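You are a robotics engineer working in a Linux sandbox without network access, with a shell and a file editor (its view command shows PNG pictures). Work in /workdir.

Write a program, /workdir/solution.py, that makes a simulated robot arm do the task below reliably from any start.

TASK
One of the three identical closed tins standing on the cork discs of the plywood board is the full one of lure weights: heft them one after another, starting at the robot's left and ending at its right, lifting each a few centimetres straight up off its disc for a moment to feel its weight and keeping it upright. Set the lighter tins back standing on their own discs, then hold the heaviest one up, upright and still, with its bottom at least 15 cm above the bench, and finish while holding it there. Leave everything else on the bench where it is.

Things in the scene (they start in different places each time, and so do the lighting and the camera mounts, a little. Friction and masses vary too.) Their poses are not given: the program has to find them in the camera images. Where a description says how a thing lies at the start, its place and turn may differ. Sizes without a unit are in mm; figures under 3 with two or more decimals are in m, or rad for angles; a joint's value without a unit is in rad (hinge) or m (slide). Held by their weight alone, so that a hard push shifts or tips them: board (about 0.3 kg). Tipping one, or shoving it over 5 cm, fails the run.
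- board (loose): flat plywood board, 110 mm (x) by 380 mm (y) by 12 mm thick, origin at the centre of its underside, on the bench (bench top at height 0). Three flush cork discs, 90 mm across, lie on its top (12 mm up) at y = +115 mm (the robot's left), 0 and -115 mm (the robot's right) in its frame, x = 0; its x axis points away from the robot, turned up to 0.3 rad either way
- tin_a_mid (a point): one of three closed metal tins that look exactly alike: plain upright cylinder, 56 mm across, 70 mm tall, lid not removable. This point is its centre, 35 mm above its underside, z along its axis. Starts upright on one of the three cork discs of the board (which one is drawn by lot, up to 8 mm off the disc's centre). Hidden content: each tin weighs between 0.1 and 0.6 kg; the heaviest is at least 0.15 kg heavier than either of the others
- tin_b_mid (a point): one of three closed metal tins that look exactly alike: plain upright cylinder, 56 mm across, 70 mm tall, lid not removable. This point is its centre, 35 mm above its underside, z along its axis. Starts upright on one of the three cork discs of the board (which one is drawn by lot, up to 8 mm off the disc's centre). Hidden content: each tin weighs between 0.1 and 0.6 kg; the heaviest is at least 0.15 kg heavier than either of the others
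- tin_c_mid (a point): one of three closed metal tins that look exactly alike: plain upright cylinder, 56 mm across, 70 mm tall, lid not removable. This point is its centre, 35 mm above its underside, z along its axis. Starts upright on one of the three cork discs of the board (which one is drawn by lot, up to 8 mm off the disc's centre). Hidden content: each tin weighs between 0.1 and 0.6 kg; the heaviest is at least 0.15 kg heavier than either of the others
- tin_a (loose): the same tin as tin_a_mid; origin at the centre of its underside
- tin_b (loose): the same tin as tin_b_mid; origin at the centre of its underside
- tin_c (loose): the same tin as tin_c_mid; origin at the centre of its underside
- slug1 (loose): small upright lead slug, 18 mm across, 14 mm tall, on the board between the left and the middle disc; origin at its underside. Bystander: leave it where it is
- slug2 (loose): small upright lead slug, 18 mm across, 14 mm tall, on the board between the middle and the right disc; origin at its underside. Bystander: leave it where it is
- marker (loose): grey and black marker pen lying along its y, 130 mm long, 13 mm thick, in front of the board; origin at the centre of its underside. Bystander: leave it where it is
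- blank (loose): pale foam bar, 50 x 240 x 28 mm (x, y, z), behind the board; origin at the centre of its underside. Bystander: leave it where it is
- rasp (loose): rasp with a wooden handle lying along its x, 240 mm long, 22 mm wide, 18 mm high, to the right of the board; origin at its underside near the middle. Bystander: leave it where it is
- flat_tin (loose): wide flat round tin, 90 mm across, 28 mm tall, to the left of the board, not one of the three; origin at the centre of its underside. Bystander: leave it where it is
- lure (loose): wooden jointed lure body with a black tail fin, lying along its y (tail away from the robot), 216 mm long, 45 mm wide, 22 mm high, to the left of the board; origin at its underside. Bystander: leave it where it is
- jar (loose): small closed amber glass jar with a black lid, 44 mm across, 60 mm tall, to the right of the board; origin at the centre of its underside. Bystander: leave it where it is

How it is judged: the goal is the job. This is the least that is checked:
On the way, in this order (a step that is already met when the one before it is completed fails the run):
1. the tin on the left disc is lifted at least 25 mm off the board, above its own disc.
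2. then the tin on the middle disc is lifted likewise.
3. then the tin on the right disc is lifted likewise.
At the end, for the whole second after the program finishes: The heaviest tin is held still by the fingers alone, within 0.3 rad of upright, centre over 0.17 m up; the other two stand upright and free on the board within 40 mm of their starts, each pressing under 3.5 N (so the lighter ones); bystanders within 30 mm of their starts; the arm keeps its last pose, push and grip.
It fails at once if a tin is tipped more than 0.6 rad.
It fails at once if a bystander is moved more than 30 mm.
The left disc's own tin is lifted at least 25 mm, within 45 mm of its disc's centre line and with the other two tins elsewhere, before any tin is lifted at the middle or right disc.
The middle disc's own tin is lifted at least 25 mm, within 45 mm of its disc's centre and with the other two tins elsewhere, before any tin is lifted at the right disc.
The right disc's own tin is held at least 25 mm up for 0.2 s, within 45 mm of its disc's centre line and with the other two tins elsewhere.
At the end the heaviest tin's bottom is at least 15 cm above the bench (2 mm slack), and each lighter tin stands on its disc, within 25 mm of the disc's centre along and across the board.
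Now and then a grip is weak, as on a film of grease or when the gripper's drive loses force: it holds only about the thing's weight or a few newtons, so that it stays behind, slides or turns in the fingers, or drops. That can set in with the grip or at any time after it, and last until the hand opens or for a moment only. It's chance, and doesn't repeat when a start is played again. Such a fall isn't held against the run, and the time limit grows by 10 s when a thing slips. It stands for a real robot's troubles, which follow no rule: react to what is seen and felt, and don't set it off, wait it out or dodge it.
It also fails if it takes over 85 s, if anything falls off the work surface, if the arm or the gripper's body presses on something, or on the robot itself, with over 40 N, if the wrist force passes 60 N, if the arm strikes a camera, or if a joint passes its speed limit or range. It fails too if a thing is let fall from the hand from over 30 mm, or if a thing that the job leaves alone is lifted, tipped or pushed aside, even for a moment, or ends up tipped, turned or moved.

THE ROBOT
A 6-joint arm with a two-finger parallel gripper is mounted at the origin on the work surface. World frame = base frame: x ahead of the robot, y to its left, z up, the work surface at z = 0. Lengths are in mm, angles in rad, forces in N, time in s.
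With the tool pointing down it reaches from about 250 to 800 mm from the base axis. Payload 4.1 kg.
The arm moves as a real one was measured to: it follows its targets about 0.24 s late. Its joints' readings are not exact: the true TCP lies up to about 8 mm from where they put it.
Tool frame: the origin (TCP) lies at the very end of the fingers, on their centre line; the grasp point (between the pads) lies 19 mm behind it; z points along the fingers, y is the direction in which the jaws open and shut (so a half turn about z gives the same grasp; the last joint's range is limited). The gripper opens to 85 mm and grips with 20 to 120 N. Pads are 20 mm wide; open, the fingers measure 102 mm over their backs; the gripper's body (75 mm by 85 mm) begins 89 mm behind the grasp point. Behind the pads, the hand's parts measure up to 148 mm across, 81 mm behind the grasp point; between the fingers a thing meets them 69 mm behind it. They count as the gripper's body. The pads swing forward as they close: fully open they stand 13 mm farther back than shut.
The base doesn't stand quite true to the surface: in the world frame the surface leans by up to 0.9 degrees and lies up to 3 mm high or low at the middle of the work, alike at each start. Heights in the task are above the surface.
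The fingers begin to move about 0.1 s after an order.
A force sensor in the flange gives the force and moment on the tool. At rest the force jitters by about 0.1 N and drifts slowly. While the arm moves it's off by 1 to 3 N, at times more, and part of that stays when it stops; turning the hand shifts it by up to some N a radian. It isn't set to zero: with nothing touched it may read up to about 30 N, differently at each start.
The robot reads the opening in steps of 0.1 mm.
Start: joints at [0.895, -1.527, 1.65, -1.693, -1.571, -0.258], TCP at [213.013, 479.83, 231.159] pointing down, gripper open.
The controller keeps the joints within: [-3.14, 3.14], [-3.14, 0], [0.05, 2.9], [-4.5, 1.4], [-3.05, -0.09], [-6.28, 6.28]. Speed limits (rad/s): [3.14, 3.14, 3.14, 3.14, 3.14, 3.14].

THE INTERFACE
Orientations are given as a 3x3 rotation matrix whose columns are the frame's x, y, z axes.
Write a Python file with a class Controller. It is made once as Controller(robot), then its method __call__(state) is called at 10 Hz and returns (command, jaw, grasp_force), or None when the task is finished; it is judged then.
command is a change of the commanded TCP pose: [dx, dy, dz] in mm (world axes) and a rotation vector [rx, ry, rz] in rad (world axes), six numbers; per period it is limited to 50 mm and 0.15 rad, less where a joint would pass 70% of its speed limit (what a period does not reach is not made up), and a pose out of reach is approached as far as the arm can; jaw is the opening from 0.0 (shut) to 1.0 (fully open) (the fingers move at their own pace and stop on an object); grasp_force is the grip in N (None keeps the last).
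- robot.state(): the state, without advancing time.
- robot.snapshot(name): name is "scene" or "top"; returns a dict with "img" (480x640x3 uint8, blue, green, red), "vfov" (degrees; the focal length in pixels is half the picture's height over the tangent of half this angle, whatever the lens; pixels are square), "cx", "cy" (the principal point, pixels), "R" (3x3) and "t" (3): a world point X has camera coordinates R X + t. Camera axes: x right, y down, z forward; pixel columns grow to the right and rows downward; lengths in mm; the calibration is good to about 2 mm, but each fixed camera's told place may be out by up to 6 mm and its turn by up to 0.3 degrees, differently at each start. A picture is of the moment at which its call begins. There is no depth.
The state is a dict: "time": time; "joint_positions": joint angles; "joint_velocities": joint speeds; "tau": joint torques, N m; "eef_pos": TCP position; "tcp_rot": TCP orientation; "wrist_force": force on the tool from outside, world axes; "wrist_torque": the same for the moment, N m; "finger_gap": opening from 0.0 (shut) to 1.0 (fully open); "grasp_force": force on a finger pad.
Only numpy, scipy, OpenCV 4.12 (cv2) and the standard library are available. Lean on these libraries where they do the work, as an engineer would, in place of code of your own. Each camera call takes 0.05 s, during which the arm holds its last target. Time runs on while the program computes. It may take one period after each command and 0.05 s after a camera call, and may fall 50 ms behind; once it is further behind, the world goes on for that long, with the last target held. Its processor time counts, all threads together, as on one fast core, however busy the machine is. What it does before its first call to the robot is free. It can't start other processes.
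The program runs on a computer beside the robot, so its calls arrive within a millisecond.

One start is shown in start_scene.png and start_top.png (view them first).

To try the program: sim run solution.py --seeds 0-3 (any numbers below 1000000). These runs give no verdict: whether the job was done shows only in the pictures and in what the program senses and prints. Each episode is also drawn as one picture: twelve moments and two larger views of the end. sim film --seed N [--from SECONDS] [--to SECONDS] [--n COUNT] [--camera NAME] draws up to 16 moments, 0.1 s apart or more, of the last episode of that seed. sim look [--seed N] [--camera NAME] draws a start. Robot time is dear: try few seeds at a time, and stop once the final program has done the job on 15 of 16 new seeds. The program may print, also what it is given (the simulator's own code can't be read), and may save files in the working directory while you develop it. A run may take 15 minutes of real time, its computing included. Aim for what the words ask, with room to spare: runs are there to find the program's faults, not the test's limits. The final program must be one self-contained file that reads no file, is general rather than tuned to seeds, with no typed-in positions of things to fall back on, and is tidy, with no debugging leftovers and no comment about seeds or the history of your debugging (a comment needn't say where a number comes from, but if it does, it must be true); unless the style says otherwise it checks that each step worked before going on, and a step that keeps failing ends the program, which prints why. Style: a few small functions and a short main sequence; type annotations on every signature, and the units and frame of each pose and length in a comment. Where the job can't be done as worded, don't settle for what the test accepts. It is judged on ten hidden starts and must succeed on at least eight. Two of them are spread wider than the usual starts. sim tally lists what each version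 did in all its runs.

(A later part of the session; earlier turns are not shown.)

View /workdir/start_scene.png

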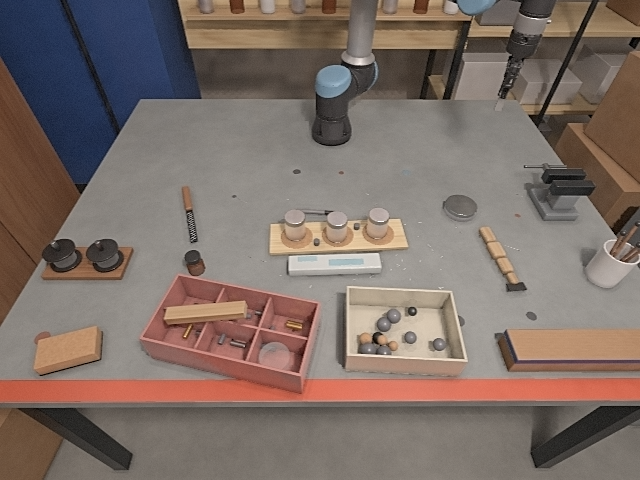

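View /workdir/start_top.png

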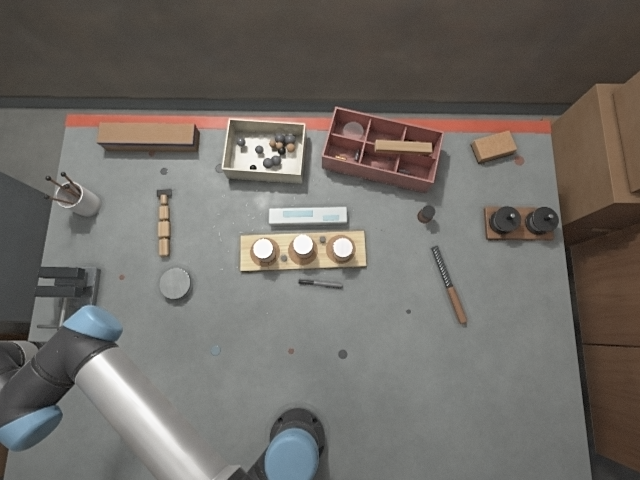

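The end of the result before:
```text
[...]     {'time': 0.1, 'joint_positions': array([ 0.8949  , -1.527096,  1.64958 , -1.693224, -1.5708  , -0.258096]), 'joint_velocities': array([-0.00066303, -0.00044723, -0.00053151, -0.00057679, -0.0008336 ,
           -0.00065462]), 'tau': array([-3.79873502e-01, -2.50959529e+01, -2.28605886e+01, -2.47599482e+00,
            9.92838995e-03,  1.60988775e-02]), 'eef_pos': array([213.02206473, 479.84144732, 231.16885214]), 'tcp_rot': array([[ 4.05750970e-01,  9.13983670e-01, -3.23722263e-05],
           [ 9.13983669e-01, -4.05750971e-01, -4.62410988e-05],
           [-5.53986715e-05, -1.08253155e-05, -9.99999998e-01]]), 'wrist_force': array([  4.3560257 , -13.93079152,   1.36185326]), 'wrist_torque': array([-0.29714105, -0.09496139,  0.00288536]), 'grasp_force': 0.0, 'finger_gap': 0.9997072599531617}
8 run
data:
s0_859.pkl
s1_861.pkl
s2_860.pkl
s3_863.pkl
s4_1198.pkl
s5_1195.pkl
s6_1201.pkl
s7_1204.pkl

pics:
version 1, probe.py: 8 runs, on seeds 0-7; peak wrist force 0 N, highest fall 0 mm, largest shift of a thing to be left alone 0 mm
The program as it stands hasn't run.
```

```bash
cd /workdir; cat > view.py <<'E'
import numpy as np,cv2,pickle,glob
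fs=sorted(glob.glob('data/s*.pkl'))
def proj(c,X):
    f=240/np.tan(np.radians(c['vfov'])/2); p=np.asarray(X)@c['R'].T+c['t']
    return np.stack([f*p[...,0]/p[...,2]+c['cx'],f*p[...,1]/p[...,2]+c['cy']],-1)
for n in('top','scene'):
    T=[]
    for f in fs:
        c=pickle.load(open(f,'rb'))[n]
        u,v=proj(c,[540,0,30]).astype(int)
        T.append(cv2.resize(c['img'][v-55:v+55,u-110:u+110],None,fx=4,fy=4,interpolation=cv2.INTER_CUBIC))
    cv2.imwrite(f'pics/{n}.png',np.vstack([np.hstack(T[i:i+2]) for i in range(0,8,2)]))
E
python3 view.py
```

View /workdir/pics/top.png

View /workdir/pics/scene.png

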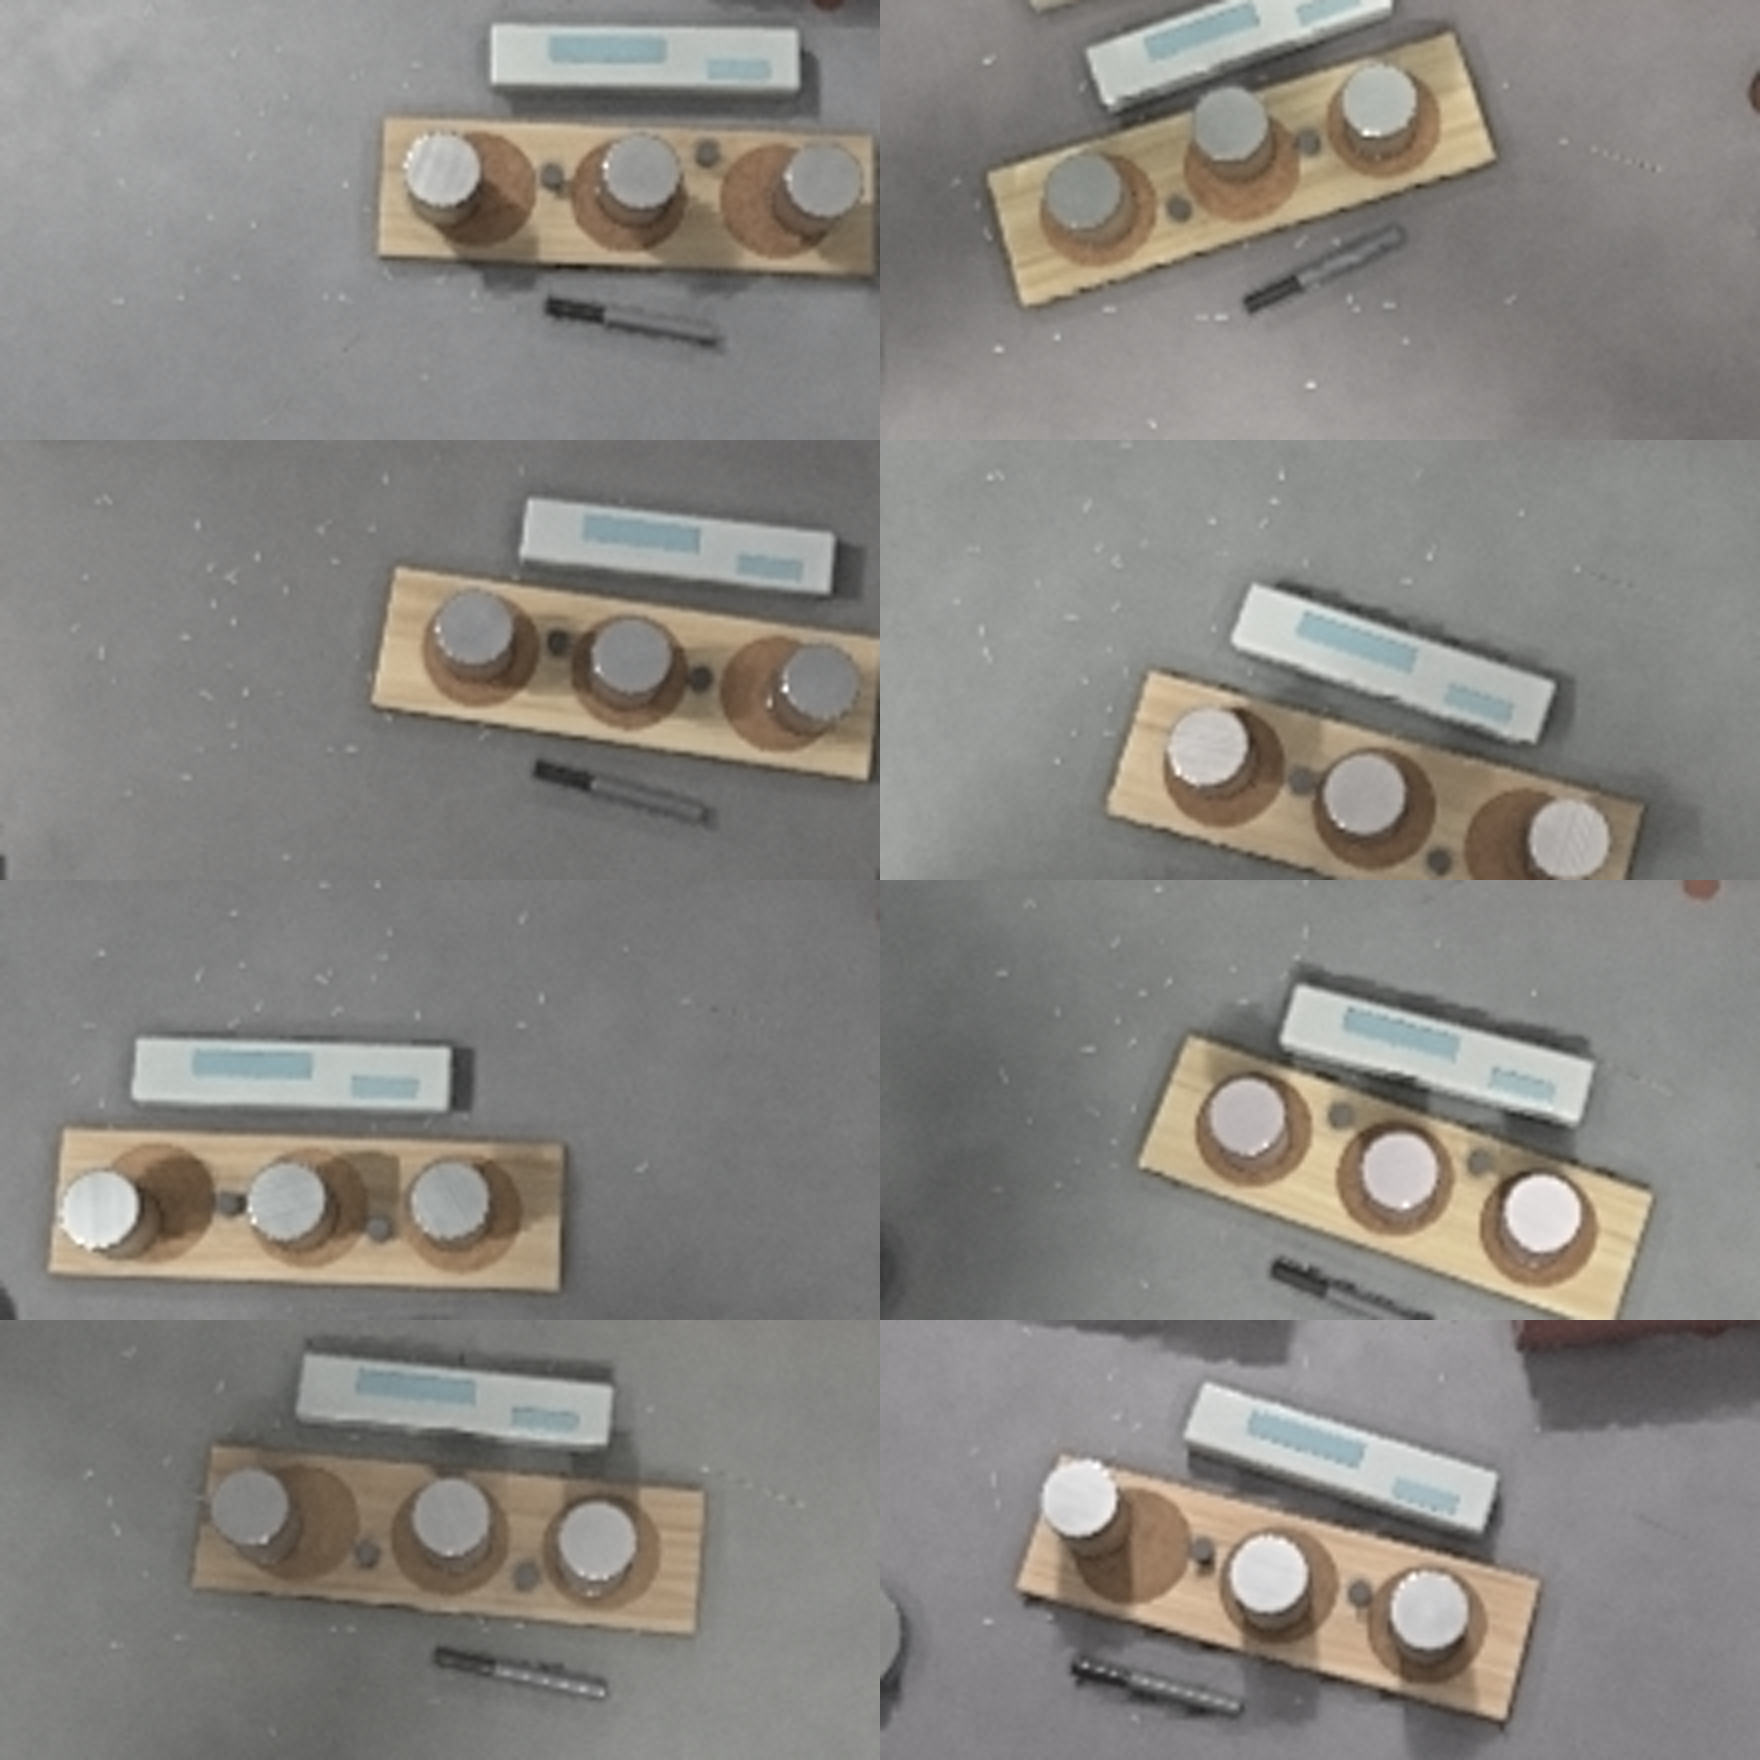

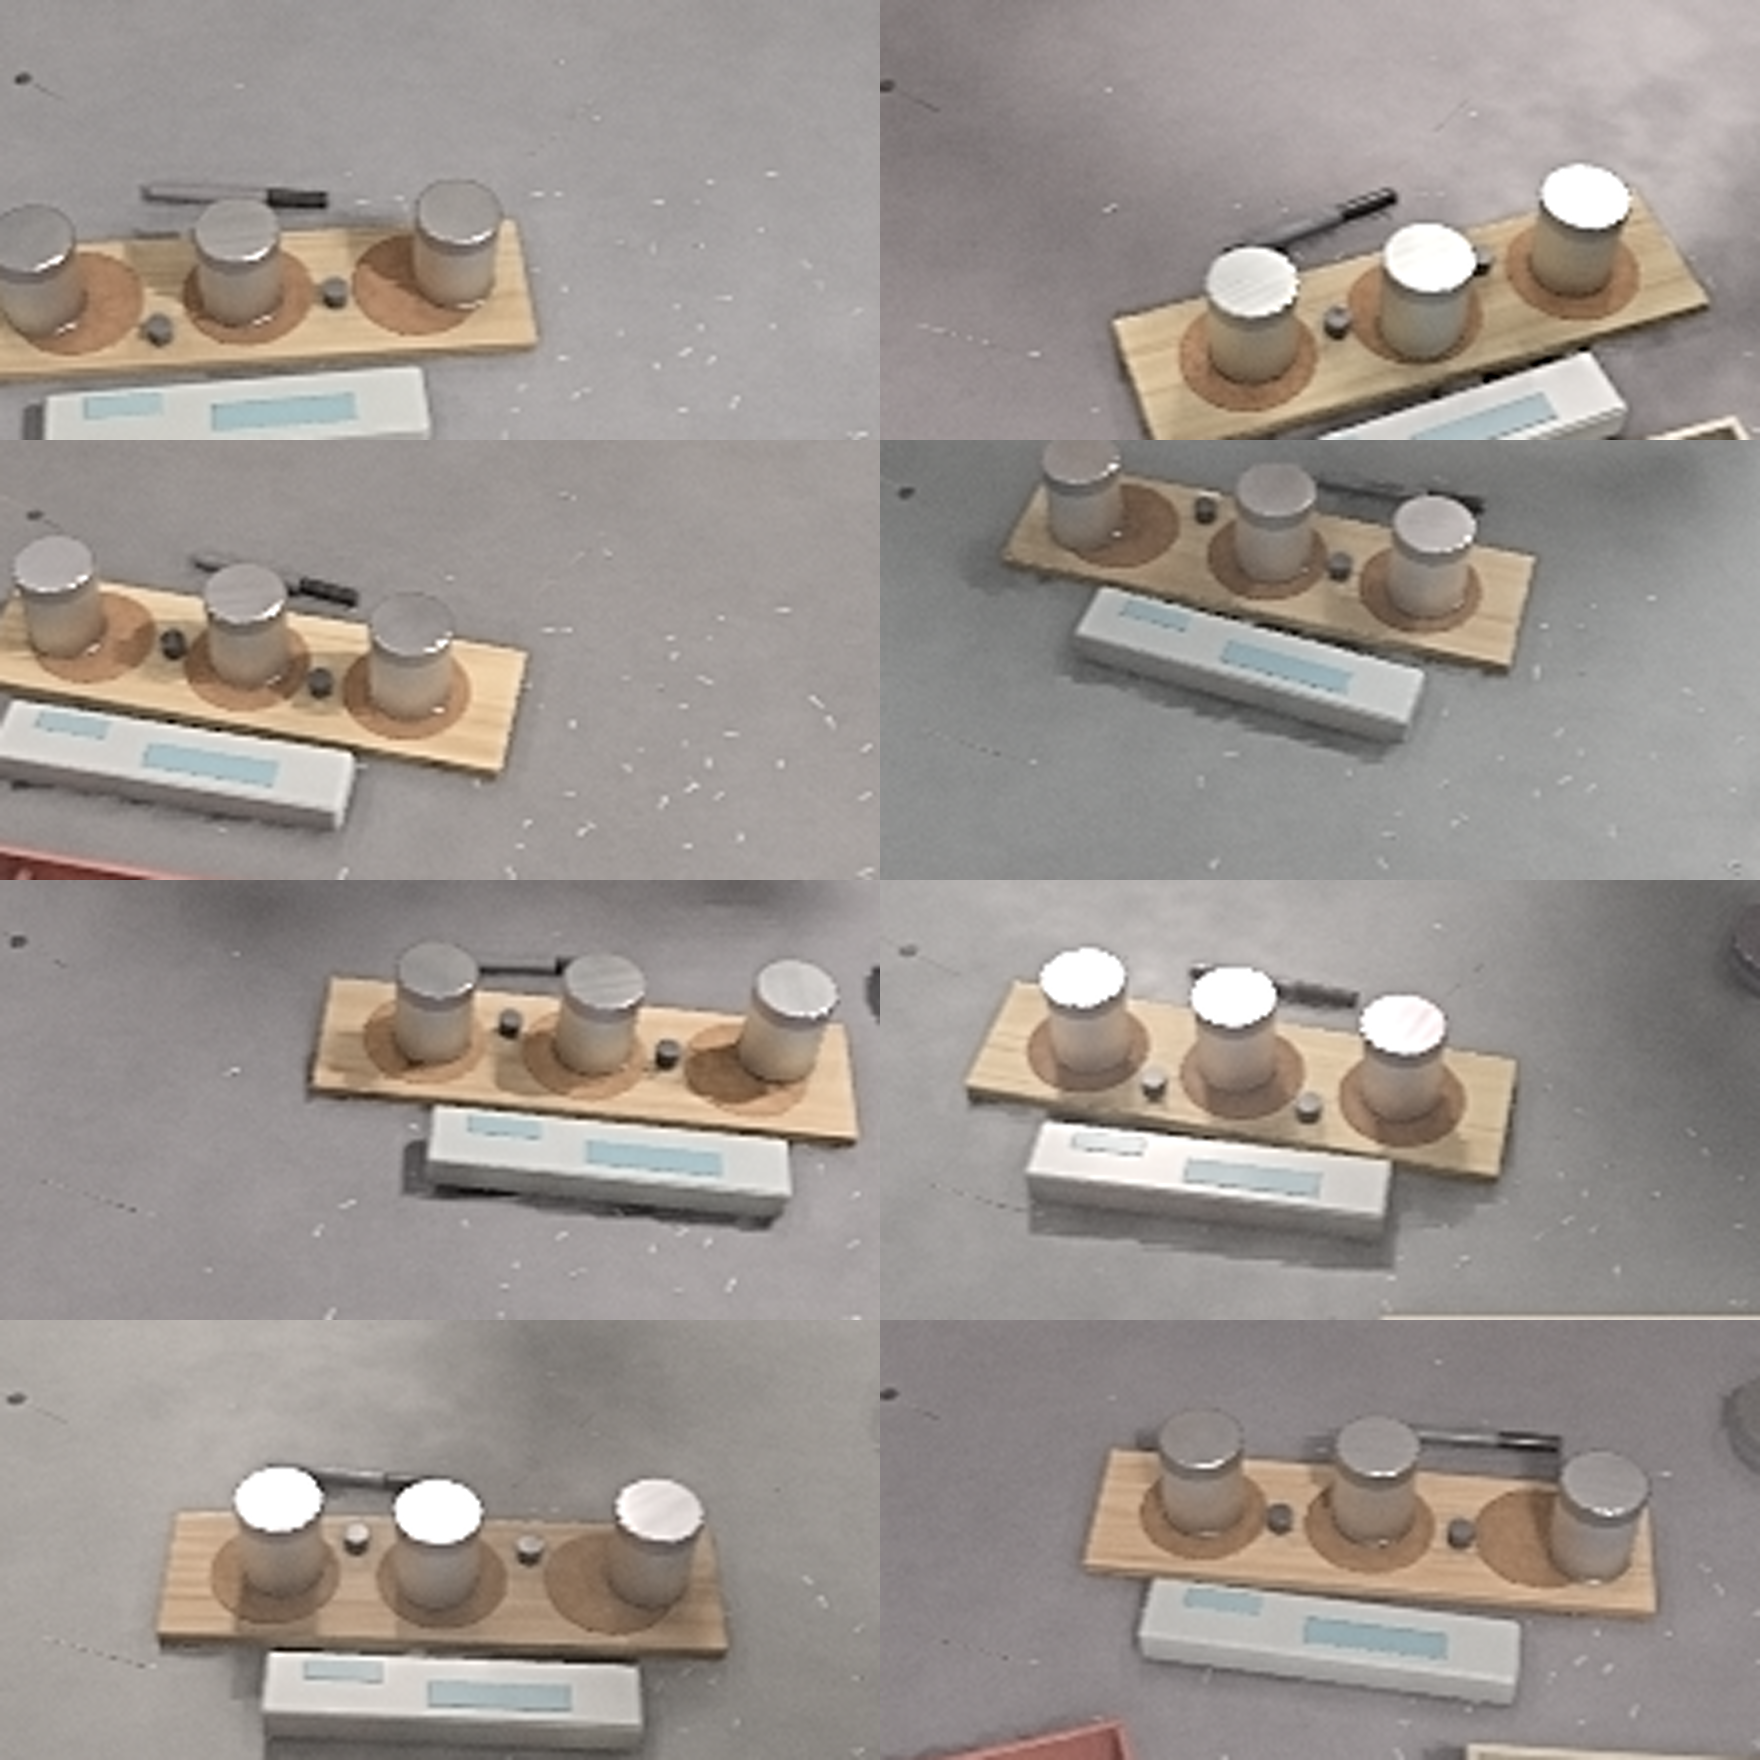

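```bash
cd /workdir; cat > vis.py <<'E'
from __future__ import annotations
import cv2, numpy as np
from scipy.optimize import minimize
from scipy.ndimage import map_coordinates
BOARD=np.array([110.,380.]); BZ=12.; TR=28.; TH=70.; DR=45.; DY=(115.,0.,-115.)
class View:
    def __init__(s,c):
        s.img=c['img']; s.R=np.array(c['R']); s.t=np.array(c['t']); s.c=np.array([c['cx'],c['cy']])
        s.f=s.img.shape[0]/2/np.tan(np.radians(c['vfov'])/2); s.eye=-s.R.T@s.t
        s.lab=cv2.cvtColor(s.img.astype(np.float32)/255,cv2.COLOR_BGR2Lab)
    def px(s,X):
        p=X@s.R.T+s.t
        return s.f*p[...,:2]/p[...,2:]+s.c
    def at(s,X,img=None):
        uv=s.px(X).astype(np.float32); sh=uv.shape[:-1]
        m=uv.reshape(-1,sh[-1],2)
        return cv2.remap(s.lab if img is None else img,m,None,cv2.INTER_LINEAR,borderMode=cv2.BORDER_REPLICATE).reshape(*sh,-1)
def rz(a):
    c,s=np.cos(a),np.sin(a); return np.array([[c,-s,0],[s,c,0],[0,0,1]])
def tow(b,P): return P@rz(b[2]).T+[b[0],b[1],0]
def grid(xs,ys,z):
    x,y=np.meshgrid(xs,ys,indexing='ij'); return np.stack([x,y,np.full(x.shape,z)],-1)
def coarse(v):
    st=5.; xs=np.arange(200,900,st); ys=np.arange(-550,550,st)
    warm=np.ascontiguousarray(v.at(grid(xs,ys,BZ))[...,2]); warm=np.clip(warm-np.median(warm),0,15)
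    G=grid(np.arange(-150,151,st),np.arange(-225,226,st),0.)
    best=(-1,)
    for a in np.arange(-.5,.51,.05):
        L=G@rz(a); ins=(abs(L[...,0])<55)&(abs(L[...,1])<190)
        ring=(abs(L[...,0])<75)&(abs(L[...,1])<210)&~ins
        tins=np.min([np.hypot(L[...,0],L[...,1]-y) for y in DY],0)<35
        ins&=~tins
        k=(ins/ins.sum()-ring/ring.sum()).astype(np.float32)
        r=cv2.filter2D(warm,-1,k); i,j=np.unravel_index(r.argmax(),r.shape)
        if r[i,j]>best[0]: best=(r[i,j],np.array([xs[i],ys[j],a]))
    return best
def circle(r,z,a):
    n=np.stack([np.cos(a),np.sin(a),0*a],-1); return n*r+[0,0,z],n
def board_edges():
    P=[];N=[]
    for s in(-1,1):
        for y in np.linspace(-185,185,50): P.append([55*s,y,BZ]);N.append([s,0,0])
        for x in np.linspace(-50,50,25): P.append([x,190*s,BZ]);N.append([0,s,0])
    return np.array(P),np.array(N,float)
def refine(v,b):
    P,N=board_edges()
    cp,cn=circle(DR,BZ,np.linspace(0,2*np.pi,48,endpoint=False))
    D=np.vstack([cp+[0,y,0] for y in DY]); DN=np.vstack([cn]*3)
    hue=v.lab[...,1]/(np.hypot(v.lab[...,1],v.lab[...,2])+8)
    def cost(q):
        q=q*[1,1,.005]
        out=tow(q,P+N*2); ins=tow(q,P-N*2)
        # sides that face the camera show the board's wall below the top edge
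        facing=(N@rz(q[2]).T*(v.eye-ins)).sum(1)>0
        out[facing,2]=0; ins[facing,2]=0
        e=np.tanh((v.at(ins)-v.at(out))[:,2]/15).sum()
        d=(v.at(tow(q,D+DN*2))-v.at(tow(q,D-DN*2)))
        return -(e+np.tanh(np.minimum(d[:,0]/15,1)).clip(0).sum())
    q=b/[1,1,.005]
    r=minimize(cost,q,method='Nelder-Mead',options=dict(initial_simplex=q+np.vstack([np.zeros(3),4*np.eye(3)]),xatol=.1,fatol=.05))
    return r.x*[1,1,.005],-r.fun
def tin_outline(v,foot):
    toward=np.arctan2(*(v.eye-foot)[1::-1])
    lp,ln=circle(TR,TH,np.linspace(0,2*np.pi,40,endpoint=False))
    bp,bn=circle(TR,0,toward+np.linspace(-1.4,1.4,12))
    P=[lp,bp];N=[ln,bn]
    d=v.eye-foot
    if np.hypot(*d[:2])>.5*d[2]:
        for z in np.linspace(8,62,7):
            p,n=circle(TR,z,toward+np.array([-1,1])*np.pi/2);P.append(p);N.append(n)
    return np.vstack(P),np.vstack(N)
def tin_score(v,feet):
    P,N=tin_outline(v,feet.reshape(-1,3).mean(0))
    F=feet.reshape(-1,1,3)
    d=(v.at(F+P+2*N)-v.at(F+P-2*N))*[.6,1,1]
    return np.tanh(np.linalg.norm(d,axis=-1)/14).mean(1).reshape(feet.shape[:-1])
if __name__=='__main__':
    import glob,pickle,time
    T={'top':[],'scene':[]}
    for f in sorted(glob.glob('data/s*.pkl')):
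        d=pickle.load(open(f,'rb')); t0=time.process_time()
        V={n:View(d[n]) for n in T}; B={}
        for n,v in V.items():
            s,b=coarse(v); B[n],s2=refine(v,b); print(f,n,round(s,1),B[n].round(3),round(s2))
        tins=[]
        for y in DY:
            G=grid(np.arange(-46,47.,1.5),y+np.arange(-46,47.,1.5),BZ)
            S={n:tin_score(V[n],tow(B[n],G)) for n in V}; S['sum']=(S['top']+S['scene'])/2
            print('   ',[(n,(G.reshape(-1,3)[s.argmax()][:2]-[0,y]).tolist(),round(float(s.max()),2)) for n,s in S.items()])
            tins.append(G.reshape(-1,3)[S['sum'].argmax()])
        print(time.process_time()-t0)
        for n,v in V.items():
            u0=v.px(tow(B[n],np.array([0,0,30.]))).astype(int)-[100,50]
            im=cv2.resize(v.img[u0[1]:u0[1]+100,u0[0]:u0[0]+200],None,fx=4,fy=4,interpolation=cv2.INTER_CUBIC)
            pts=[tow(B[n],board_edges()[0])]+[tow(B[n],circle(DR,BZ,np.arange(0,6.3,.2))[0]+[0,y,0]) for y in DY]
            pts+=[tow(B[n],t)+tin_outline(v,tow(B[n],t))[0] for t in tins]
            for k,p in enumerate(pts):
                for u in (v.px(p)-u0+.5)*4-.5: cv2.circle(im,tuple(np.round(u).astype(int)),1,(255,0,0) if k<4 else (0,0,255),-1)
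            T[n].append(im)
    for n in T: cv2.imwrite(f'pics/{n}.png',np.vstack([np.hstack(T[n][i:i+2]) for i in range(0,8,2)]))
E
python3 vis.py
```

View /workdir/pics/scene.png

View /workdir/pics/top.png

```text
data/s0_859.pkl top 9.7 [ 5.79529e+02 -1.37962e+02  4.70000e-02] 110
data/s0_859.pkl scene 9.8 [ 5.83080e+02 -1.33258e+02  5.50000e-02] 116
    [('top', [-1.0, 26.0], 0.55), ('scene', [-1.0, 24.5], 0.42), ('sum', [-1.0, 26.0], 0.48)]
    [('top', [3.5, -4.0], 0.48), ('scene', [5.0, -4.0], 0.46), ('sum', [5.0, -4.0], 0.46)]
    [('top', [2.0, -22.0], 0.42), ('scene', [3.5, -20.5], 0.4), ('sum', [3.5, -20.5], 0.4)]
1.1134415889999998
data/s1_861.pkl top 10.7 [5.91998e+02 6.44510e+01 2.66000e-01] 113
data/s1_861.pkl scene 9.5 [6.01728e+02 5.57490e+01 2.77000e-01] 123
    [('top', [-2.5, -2.5], 0.43), ('scene', [-1.0, -2.5], 0.71), ('sum', [-2.5, -2.5], 0.55)]
    [('top', [12.5, -2.5], 0.51), ('scene', [15.5, -2.5], 0.73), ('sum', [15.5, -2.5], 0.59)]
    [('top', [-2.5, 3.5], 0.54), ('scene', [0.5, 2.0], 0.73), ('sum', [-1.0, 2.0], 0.6)]
0.8290489330000002
data/s2_860.pkl top 10.0 [ 5.25381e+02 -1.41177e+02 -2.50000e-01] 126
data/s2_860.pkl scene 10.0 [ 5.21751e+02 -1.36541e+02 -2.31000e-01] 116
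    [('top', [0.5, 3.5], 0.48), ('scene', [38.0, -46.0], 0.39), ('sum', [3.5, 3.5], 0.4)]
    [('top', [-1.0, 2.0], 0.51), ('scene', [0.5, 2.0], 0.53), ('sum', [0.5, 2.0], 0.5)]
    [('top', [0.5, -19.0], 0.42), ('scene', [2.0, -17.5], 0.43), ('sum', [2.0, -17.5], 0.41)]
1.0098360070000005
data/s3_863.pkl top 9.9 [ 4.34395e+02 -3.48210e+01 -2.96000e-01] 125
data/s3_863.pkl scene 8.0 [ 4.18974e+02 -3.47270e+01 -2.85000e-01] 102
    [('top', [3.5, 3.5], 0.58), ('scene', [3.5, 5.0], 0.63), ('sum', [3.5, 5.0], 0.6)]
    [('top', [0.5, 3.5], 0.68), ('scene', [2.0, 5.0], 0.41), ('sum', [0.5, 5.0], 0.53)]
    [('top', [8.0, -25.0], 0.64), ('scene', [9.5, -25.0], 0.37), ('sum', [9.5, -25.0], 0.49)]
0.8244088549999997
data/s4_1198.pkl top 10.3 [ 4.75769e+02  1.07262e+02 -1.33000e-01] 111
data/s4_1198.pkl scene 10.0 [ 4.74193e+02  1.05028e+02 -1.19000e-01] 101
    [('top', [-16.0, 21.5], 0.59), ('scene', [-14.5, 23.0], 0.54), ('sum', [-14.5, 21.5], 0.55)]
    [('top', [-5.5, 5.0], 0.58), ('scene', [-4.0, 5.0], 0.49), ('sum', [-4.0, 5.0], 0.52)]
    [('top', [-1.0, 5.0], 0.56), ('scene', [2.0, 5.0], 0.44), ('sum', [0.5, 5.0], 0.49)]
0.8218289299999997
data/s5_1195.pkl top 11.2 [ 4.92675e+02 -5.70140e+01 -2.56000e-01] 151
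data/s5_1195.pkl scene 9.3 [ 4.90562e+02 -5.64130e+01 -2.41000e-01] 123
    [('top', [-4.0, -4.0], 0.65), ('scene', [-2.5, -4.0], 0.67), ('sum', [-4.0, -4.0], 0.65)]
    [('top', [-5.5, -5.5], 0.7), ('scene', [-4.0, -7.0], 0.63), ('sum', [-4.0, -7.0], 0.66)]
    [('top', [-1.0, 3.5], 0.75), ('scene', [0.5, 2.0], 0.61), ('sum', [-1.0, 2.0], 0.67)]
0.8205773829999998
data/s6_1201.pkl top 8.1 [ 5.4817e+02 -2.7080e+00 -7.2000e-02] 93
data/s6_1201.pkl scene 8.1 [ 5.53875e+02 -7.61000e-01 -6.50000e-02] 99
    [('top', [-5.5, 24.5], 0.4), ('scene', [-4.0, 24.5], 0.65), ('sum', [-5.5, 24.5], 0.52)]
    [('top', [2.0, -4.0], 0.52), ('scene', [2.0, -5.5], 0.7), ('sum', [2.0, -5.5], 0.61)]
    [('top', [-5.5, 5.0], 0.62), ('scene', [-4.0, 5.0], 0.69), ('sum', [-5.5, 5.0], 0.65)]
0.8002599470000007
data/s7_1204.pkl top 10.3 [ 5.10339e+02  3.10660e+01 -1.63000e-01] 130
data/s7_1204.pkl scene 9.0 [ 5.07847e+02  3.56330e+01 -1.56000e-01] 112
    [('top', [12.5, 32.0], 0.63), ('scene', [14.0, 32.0], 0.47), ('sum', [12.5, 32.0], 0.55)]
    [('top', [-7.0, 0.5], 0.75), ('scene', [-5.5, 0.5], 0.41), ('sum', [-5.5, 0.5], 0.58)]
    [('top', [-2.5, -1.0], 0.71), ('scene', [0.5, 0.5], 0.35), ('sum', [-1.0, -1.0], 0.51)]
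0.7868306659999993
```

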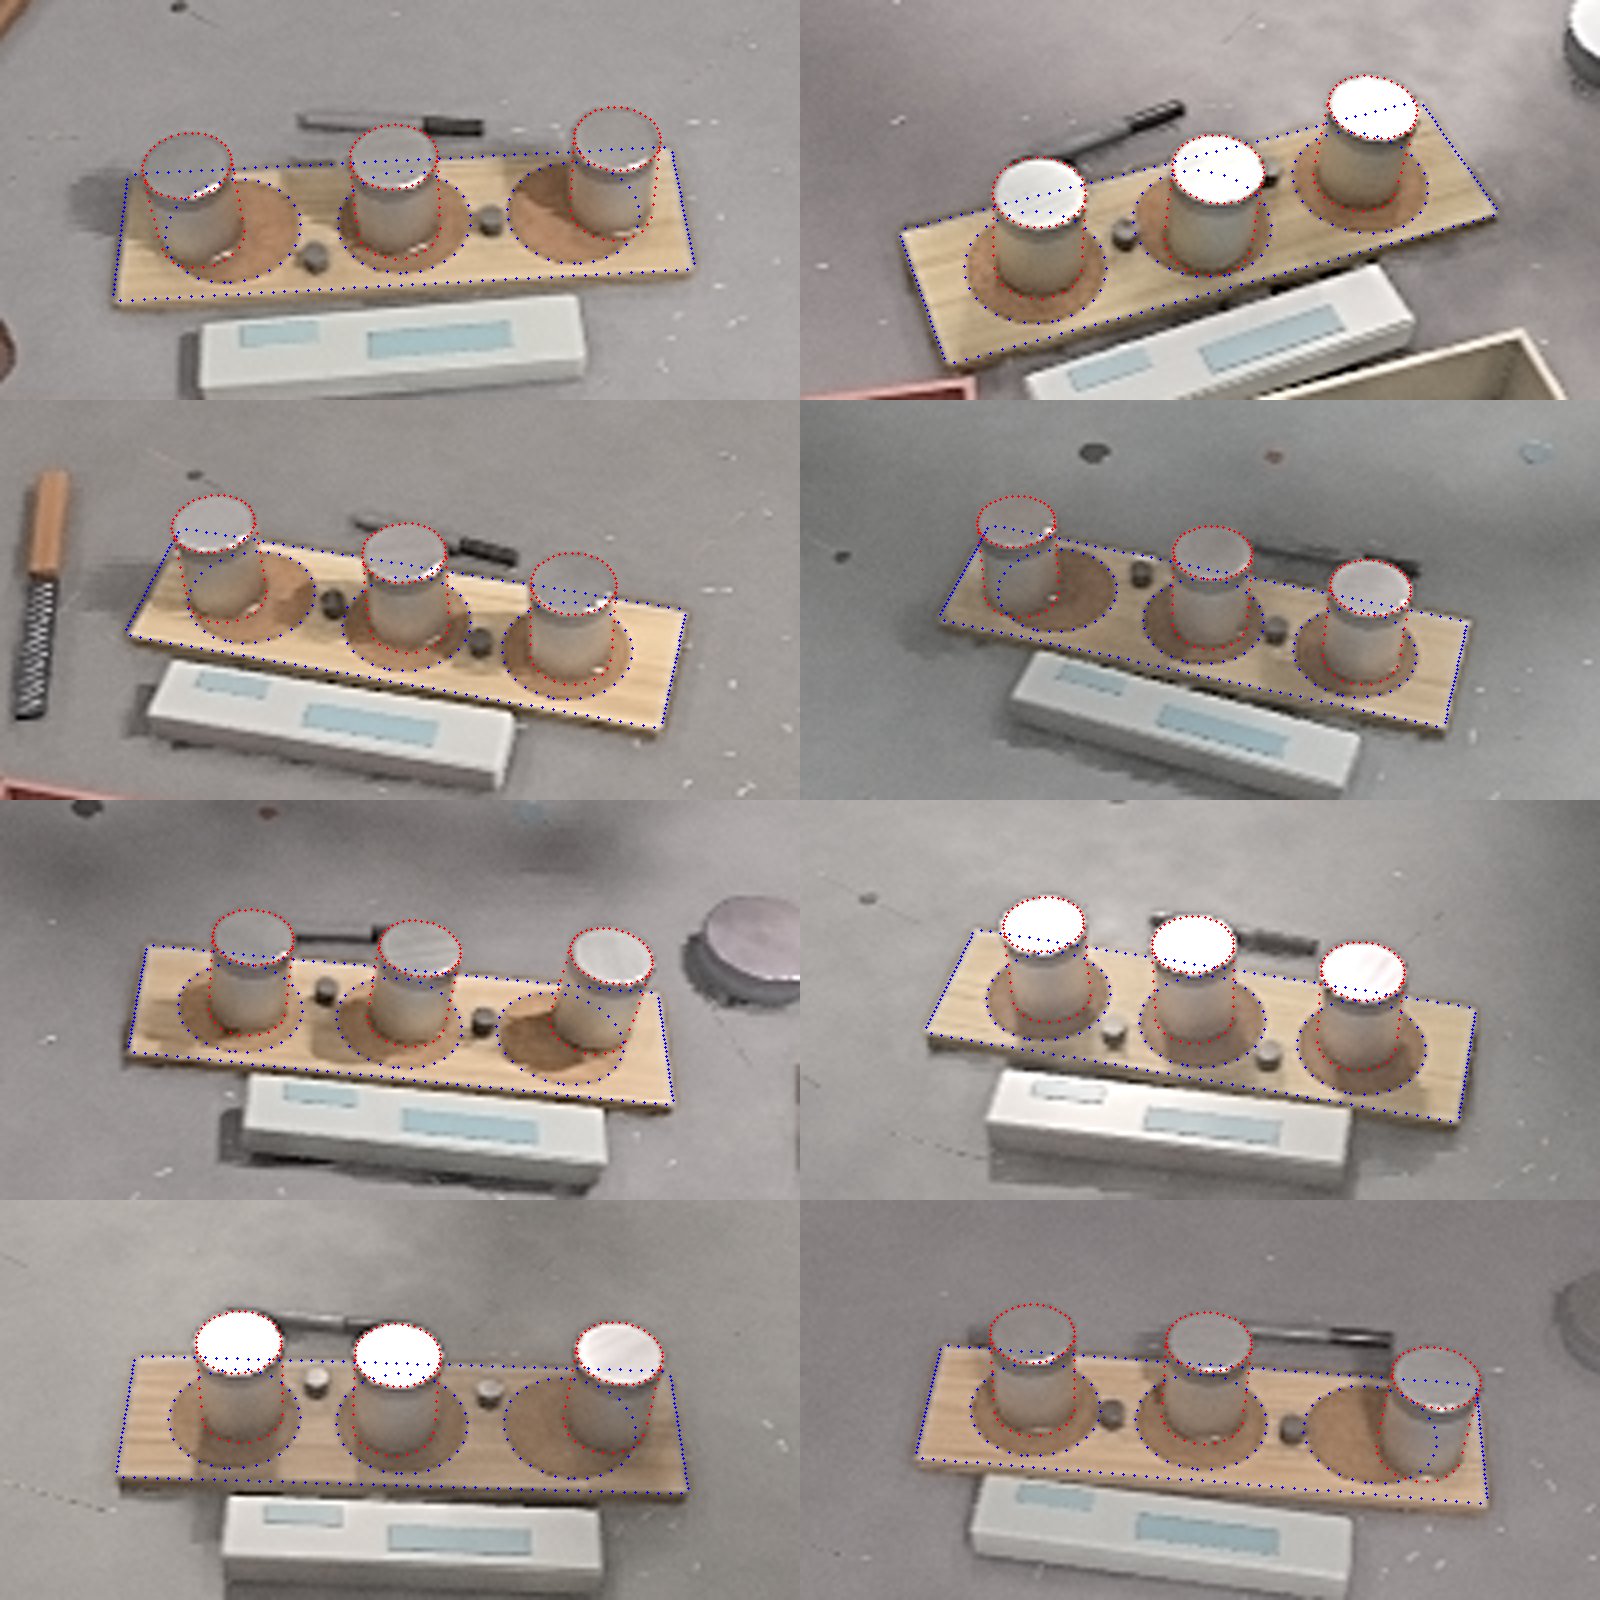

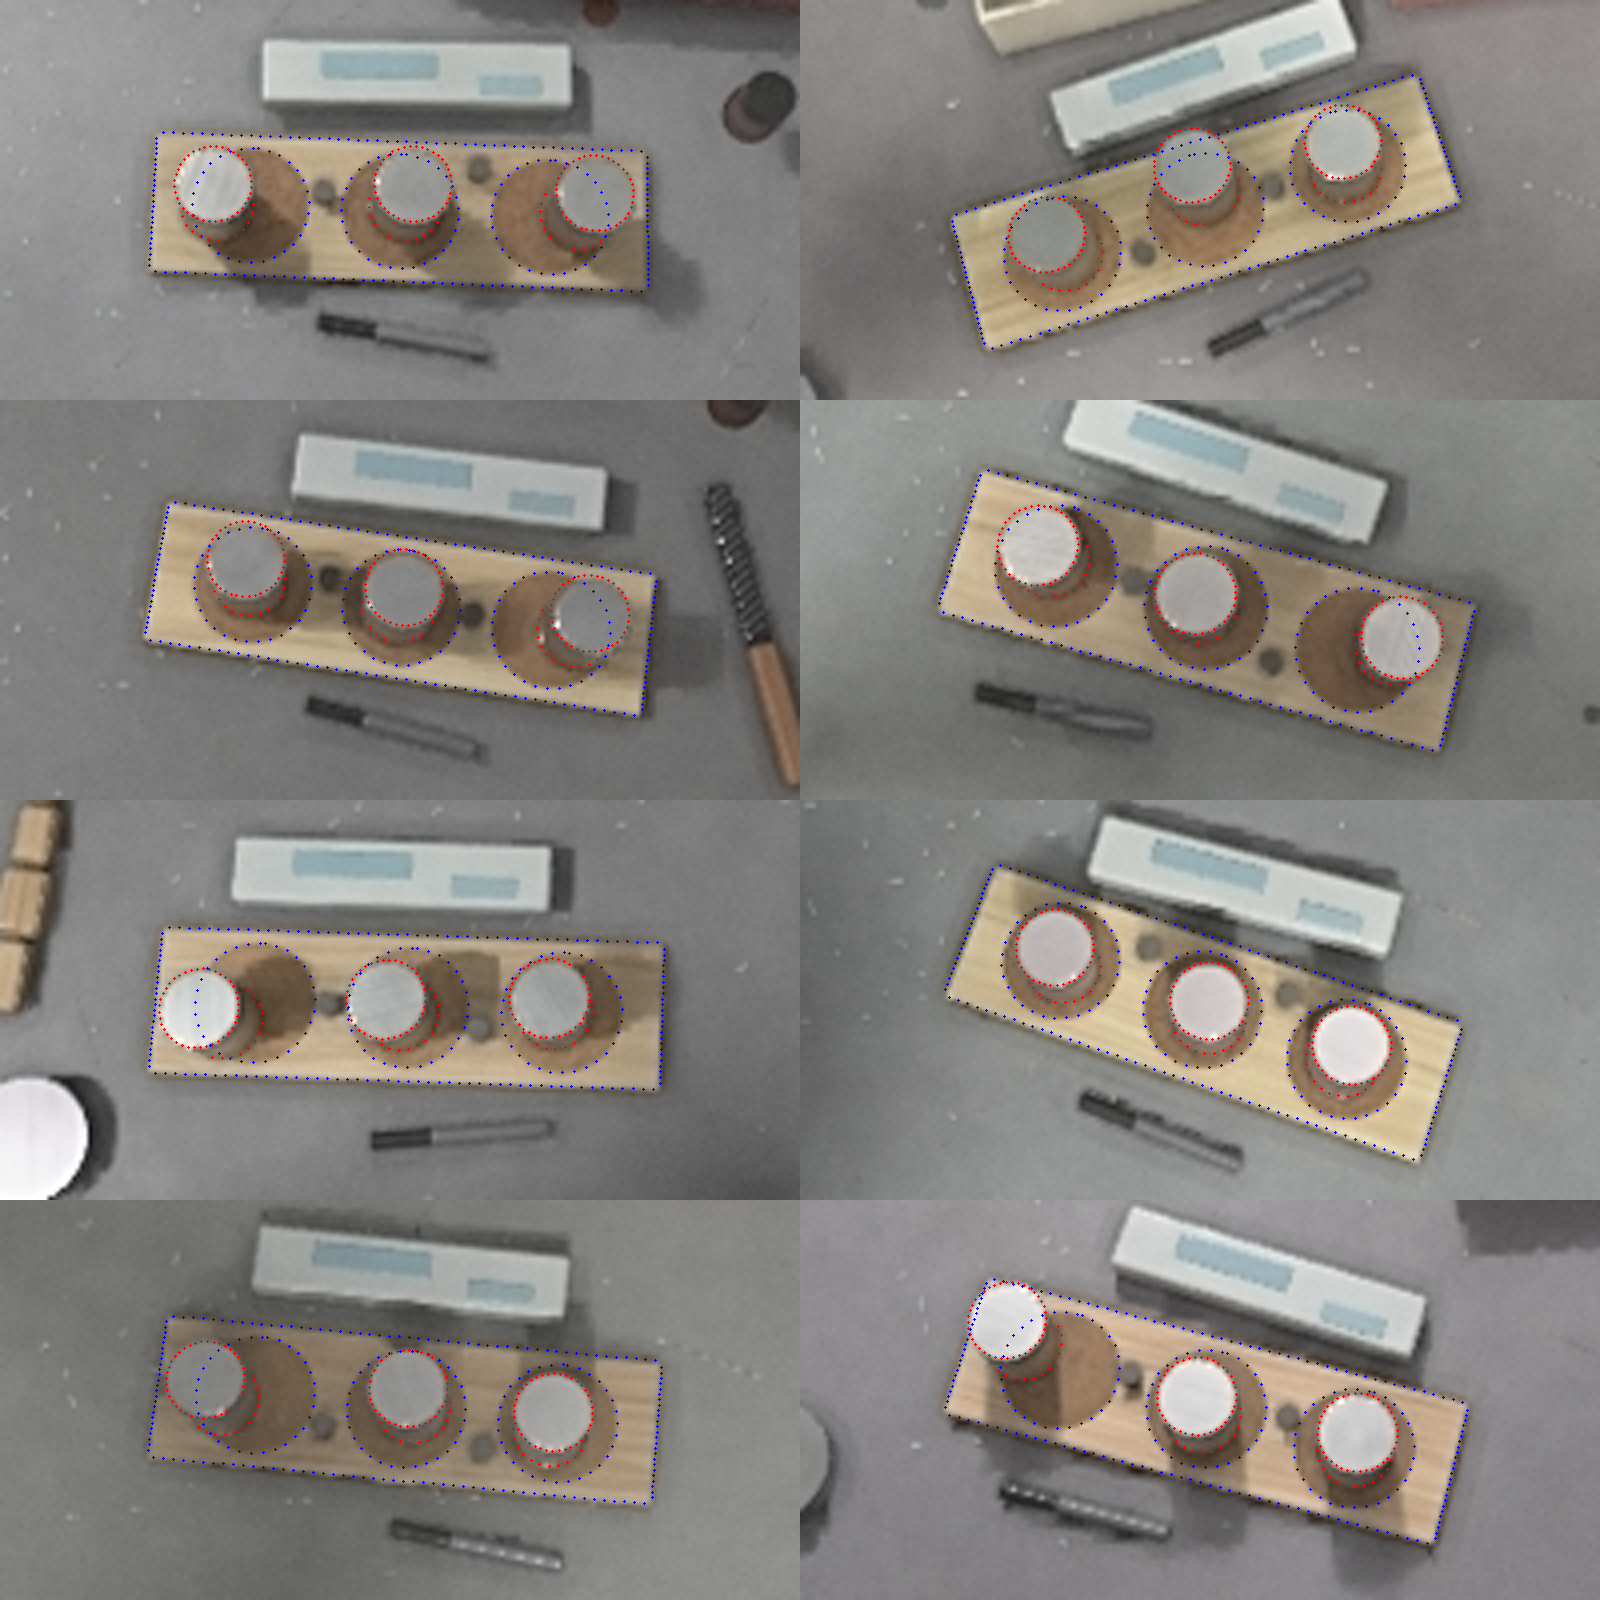

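```bash
cd /workdir; mkdir -p d2; sed '/^if __name__/,$d' vis.py > probe2.py; cat >> probe2.py <<'E'
import pickle,os
from scipy.spatial.transform import Rotation as Ro
class Controller:
    def __init__(s,robot):
        s.r=robot; st=robot.state(); s.p=st['eef_pos'].copy(); s.R=st['tcp_rot'].copy(); s.jaw=1.; s.F=40; s.log=[]; s.sn=[]; s.tag=''; s.g=s.main()
    def __call__(s,st):
        s.st=st; s.log.append((s.tag,st,s.p.copy())); c=next(s.g,None)
        if c is None: pickle.dump((s.log,s.sn,s.info),open(f'd2/{int(s.info[0]["top"][0])}.pkl','wb'))
        return c
    def step(s,p=None,R=None):
        p=s.p if p is None else p; R=s.R if R is None else R
        c=np.r_[p-s.p,Ro.from_matrix(R@s.R.T).as_rotvec()]; s.p=p.copy(); s.R=R
        return c,s.jaw,s.F
    def wait(s,n):
        for _ in range(n): yield s.step()
    def move(s,p,T,R=None):
        p0=s.p.copy();R0=s.R; rv=Ro.from_matrix((R0 if R is None else R)@R0.T).as_rotvec(); n=int(T*10)
        for i in range(1,n+1):
            u=i/n;u=u*u*(3-2*u); yield s.step(p0+u*(np.array(p)-p0),Ro.from_rotvec(rv*u).as_matrix()@R0)
    def snap(s,t): s.sn.append((t,s.r.state(),{n:s.r.snapshot(n) for n in('scene','top')}))
    def main(s):
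        s.snap('start'); V={n:View(c) for n,c in s.sn[0][2].items()}; B={n:refine(v,coarse(v)[1])[0] for n,v in V.items()}
        tins=[]
        for y in DY:
            G=grid(np.arange(-46,47.,1.5),y+np.arange(-46,47.,1.5),BZ)
            S=sum(tin_score(V[n],tow(B[n],G)) for n in V); tins.append(G.reshape(-1,3)[S.argmax()])
        s.info=(B,tins); b=(B['top']+B['scene'])/2; R=rz(b[2])@np.diag([1.,-1,-1])
        for k,t in enumerate(tins):
            w=tow(b,t); at=lambda z:np.r_[w[:2],z]
            s.tag='go'; s.jaw=0.
            yield from s.move(at(125),3 if k==0 else 1.2,R); yield from s.wait(6); s.snap('shut')
            yield from s.move(at(100),.8); yield from s.wait(5)
            s.tag='touch'; f0=s.st['wrist_force'][2]
            while s.st['wrist_force'][2]-f0<3 and s.p[2]>65: yield s.step(s.p-[0,0,.8])
            print('touch',s.st['eef_pos'],s.p); z=s.st['eef_pos'][2]
            yield from s.move(at(z+2),.2); yield from s.wait(4); s.snap('touch')
            s.tag='open'; s.jaw=1.; yield from s.move(at(z+12),.4); yield from s.wait(8); s.snap('open')
            s.tag='down'; yield from s.move(at(z-42),1.2); yield from s.wait(8); s.snap('down')
            s.tag='close'; s.jaw=0.; yield from s.wait(12); s.snap('closed')
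            for j in range(2):
                s.tag='lift'; yield from s.move(at(z+3),1.); yield from s.wait(12); s.snap('up')
                s.tag='lower'; yield from s.move(at(z-32),1.); yield from s.wait(10)
            s.tag='set'; f0=s.st['wrist_force'][2]
            while s.st['wrist_force'][2]-f0<6 and s.p[2]>z-44: yield s.step(s.p-[0,0,.8])
            s.tag='rel'; s.jaw=1.; yield from s.wait(10)
            s.tag='away'; yield from s.move(at(125),1.2); yield from s.wait(8)
E
sim run probe2.py --seeds 0-1
cat > plot.py <<'E'
import pickle,glob,numpy as np,cv2,sys
try:
    import matplotlib; print('mpl')
except Exception as e: print(e)
E
python3 plot.py; ls d2 pics
```

```text
seed 0: ran (74.78 s, 0.57 s of it while the program computed)
  peaks (forces smoothed over 0.04 s; joint_speed as a share of its limit): {'wrist_N': 27.03, 'joint_speed': 0.17}
  printed:
    touch [464.48487797  79.19297122  86.8199    ] [464.4007096   79.19857026  84.8       ]
    touch [428.64244155 -30.17014133  85.94200301] [428.59538844 -30.12653654  84.        ]
    touch [ 395.91428642 -171.80951573   84.75393416] [ 395.69686345 -171.63161438   82.4       ]
seed 1: ran (74.83 s, 0.53 s of it while the program computed)
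  peaks (forces smoothed over 0.04 s; joint_speed as a share of its limit): {'wrist_N': 20.07, 'joint_speed': 0.14}
  printed:
    touch [564.55174215 167.83335143  87.17297975] [564.30925511 167.81623098  84.8       ]
    touch [612.64208278  61.7792784   85.71810151] [612.46603356  61.84489198  83.2       ]
    touch [626.26333795 -49.03696575  84.55236435] [626.1786389  -49.03551411  82.4       ]
seed 0 drawn, picture: /workdir/pics/film_10_0.png
seed 1 drawn, picture: /workdir/pics/film_10_1.png
2 run
No module named 'matplotlib'
d2:
434.pkl
591.pkl

pics:
film_10_0.png
film_10_1.png
scene.png
top.png
```

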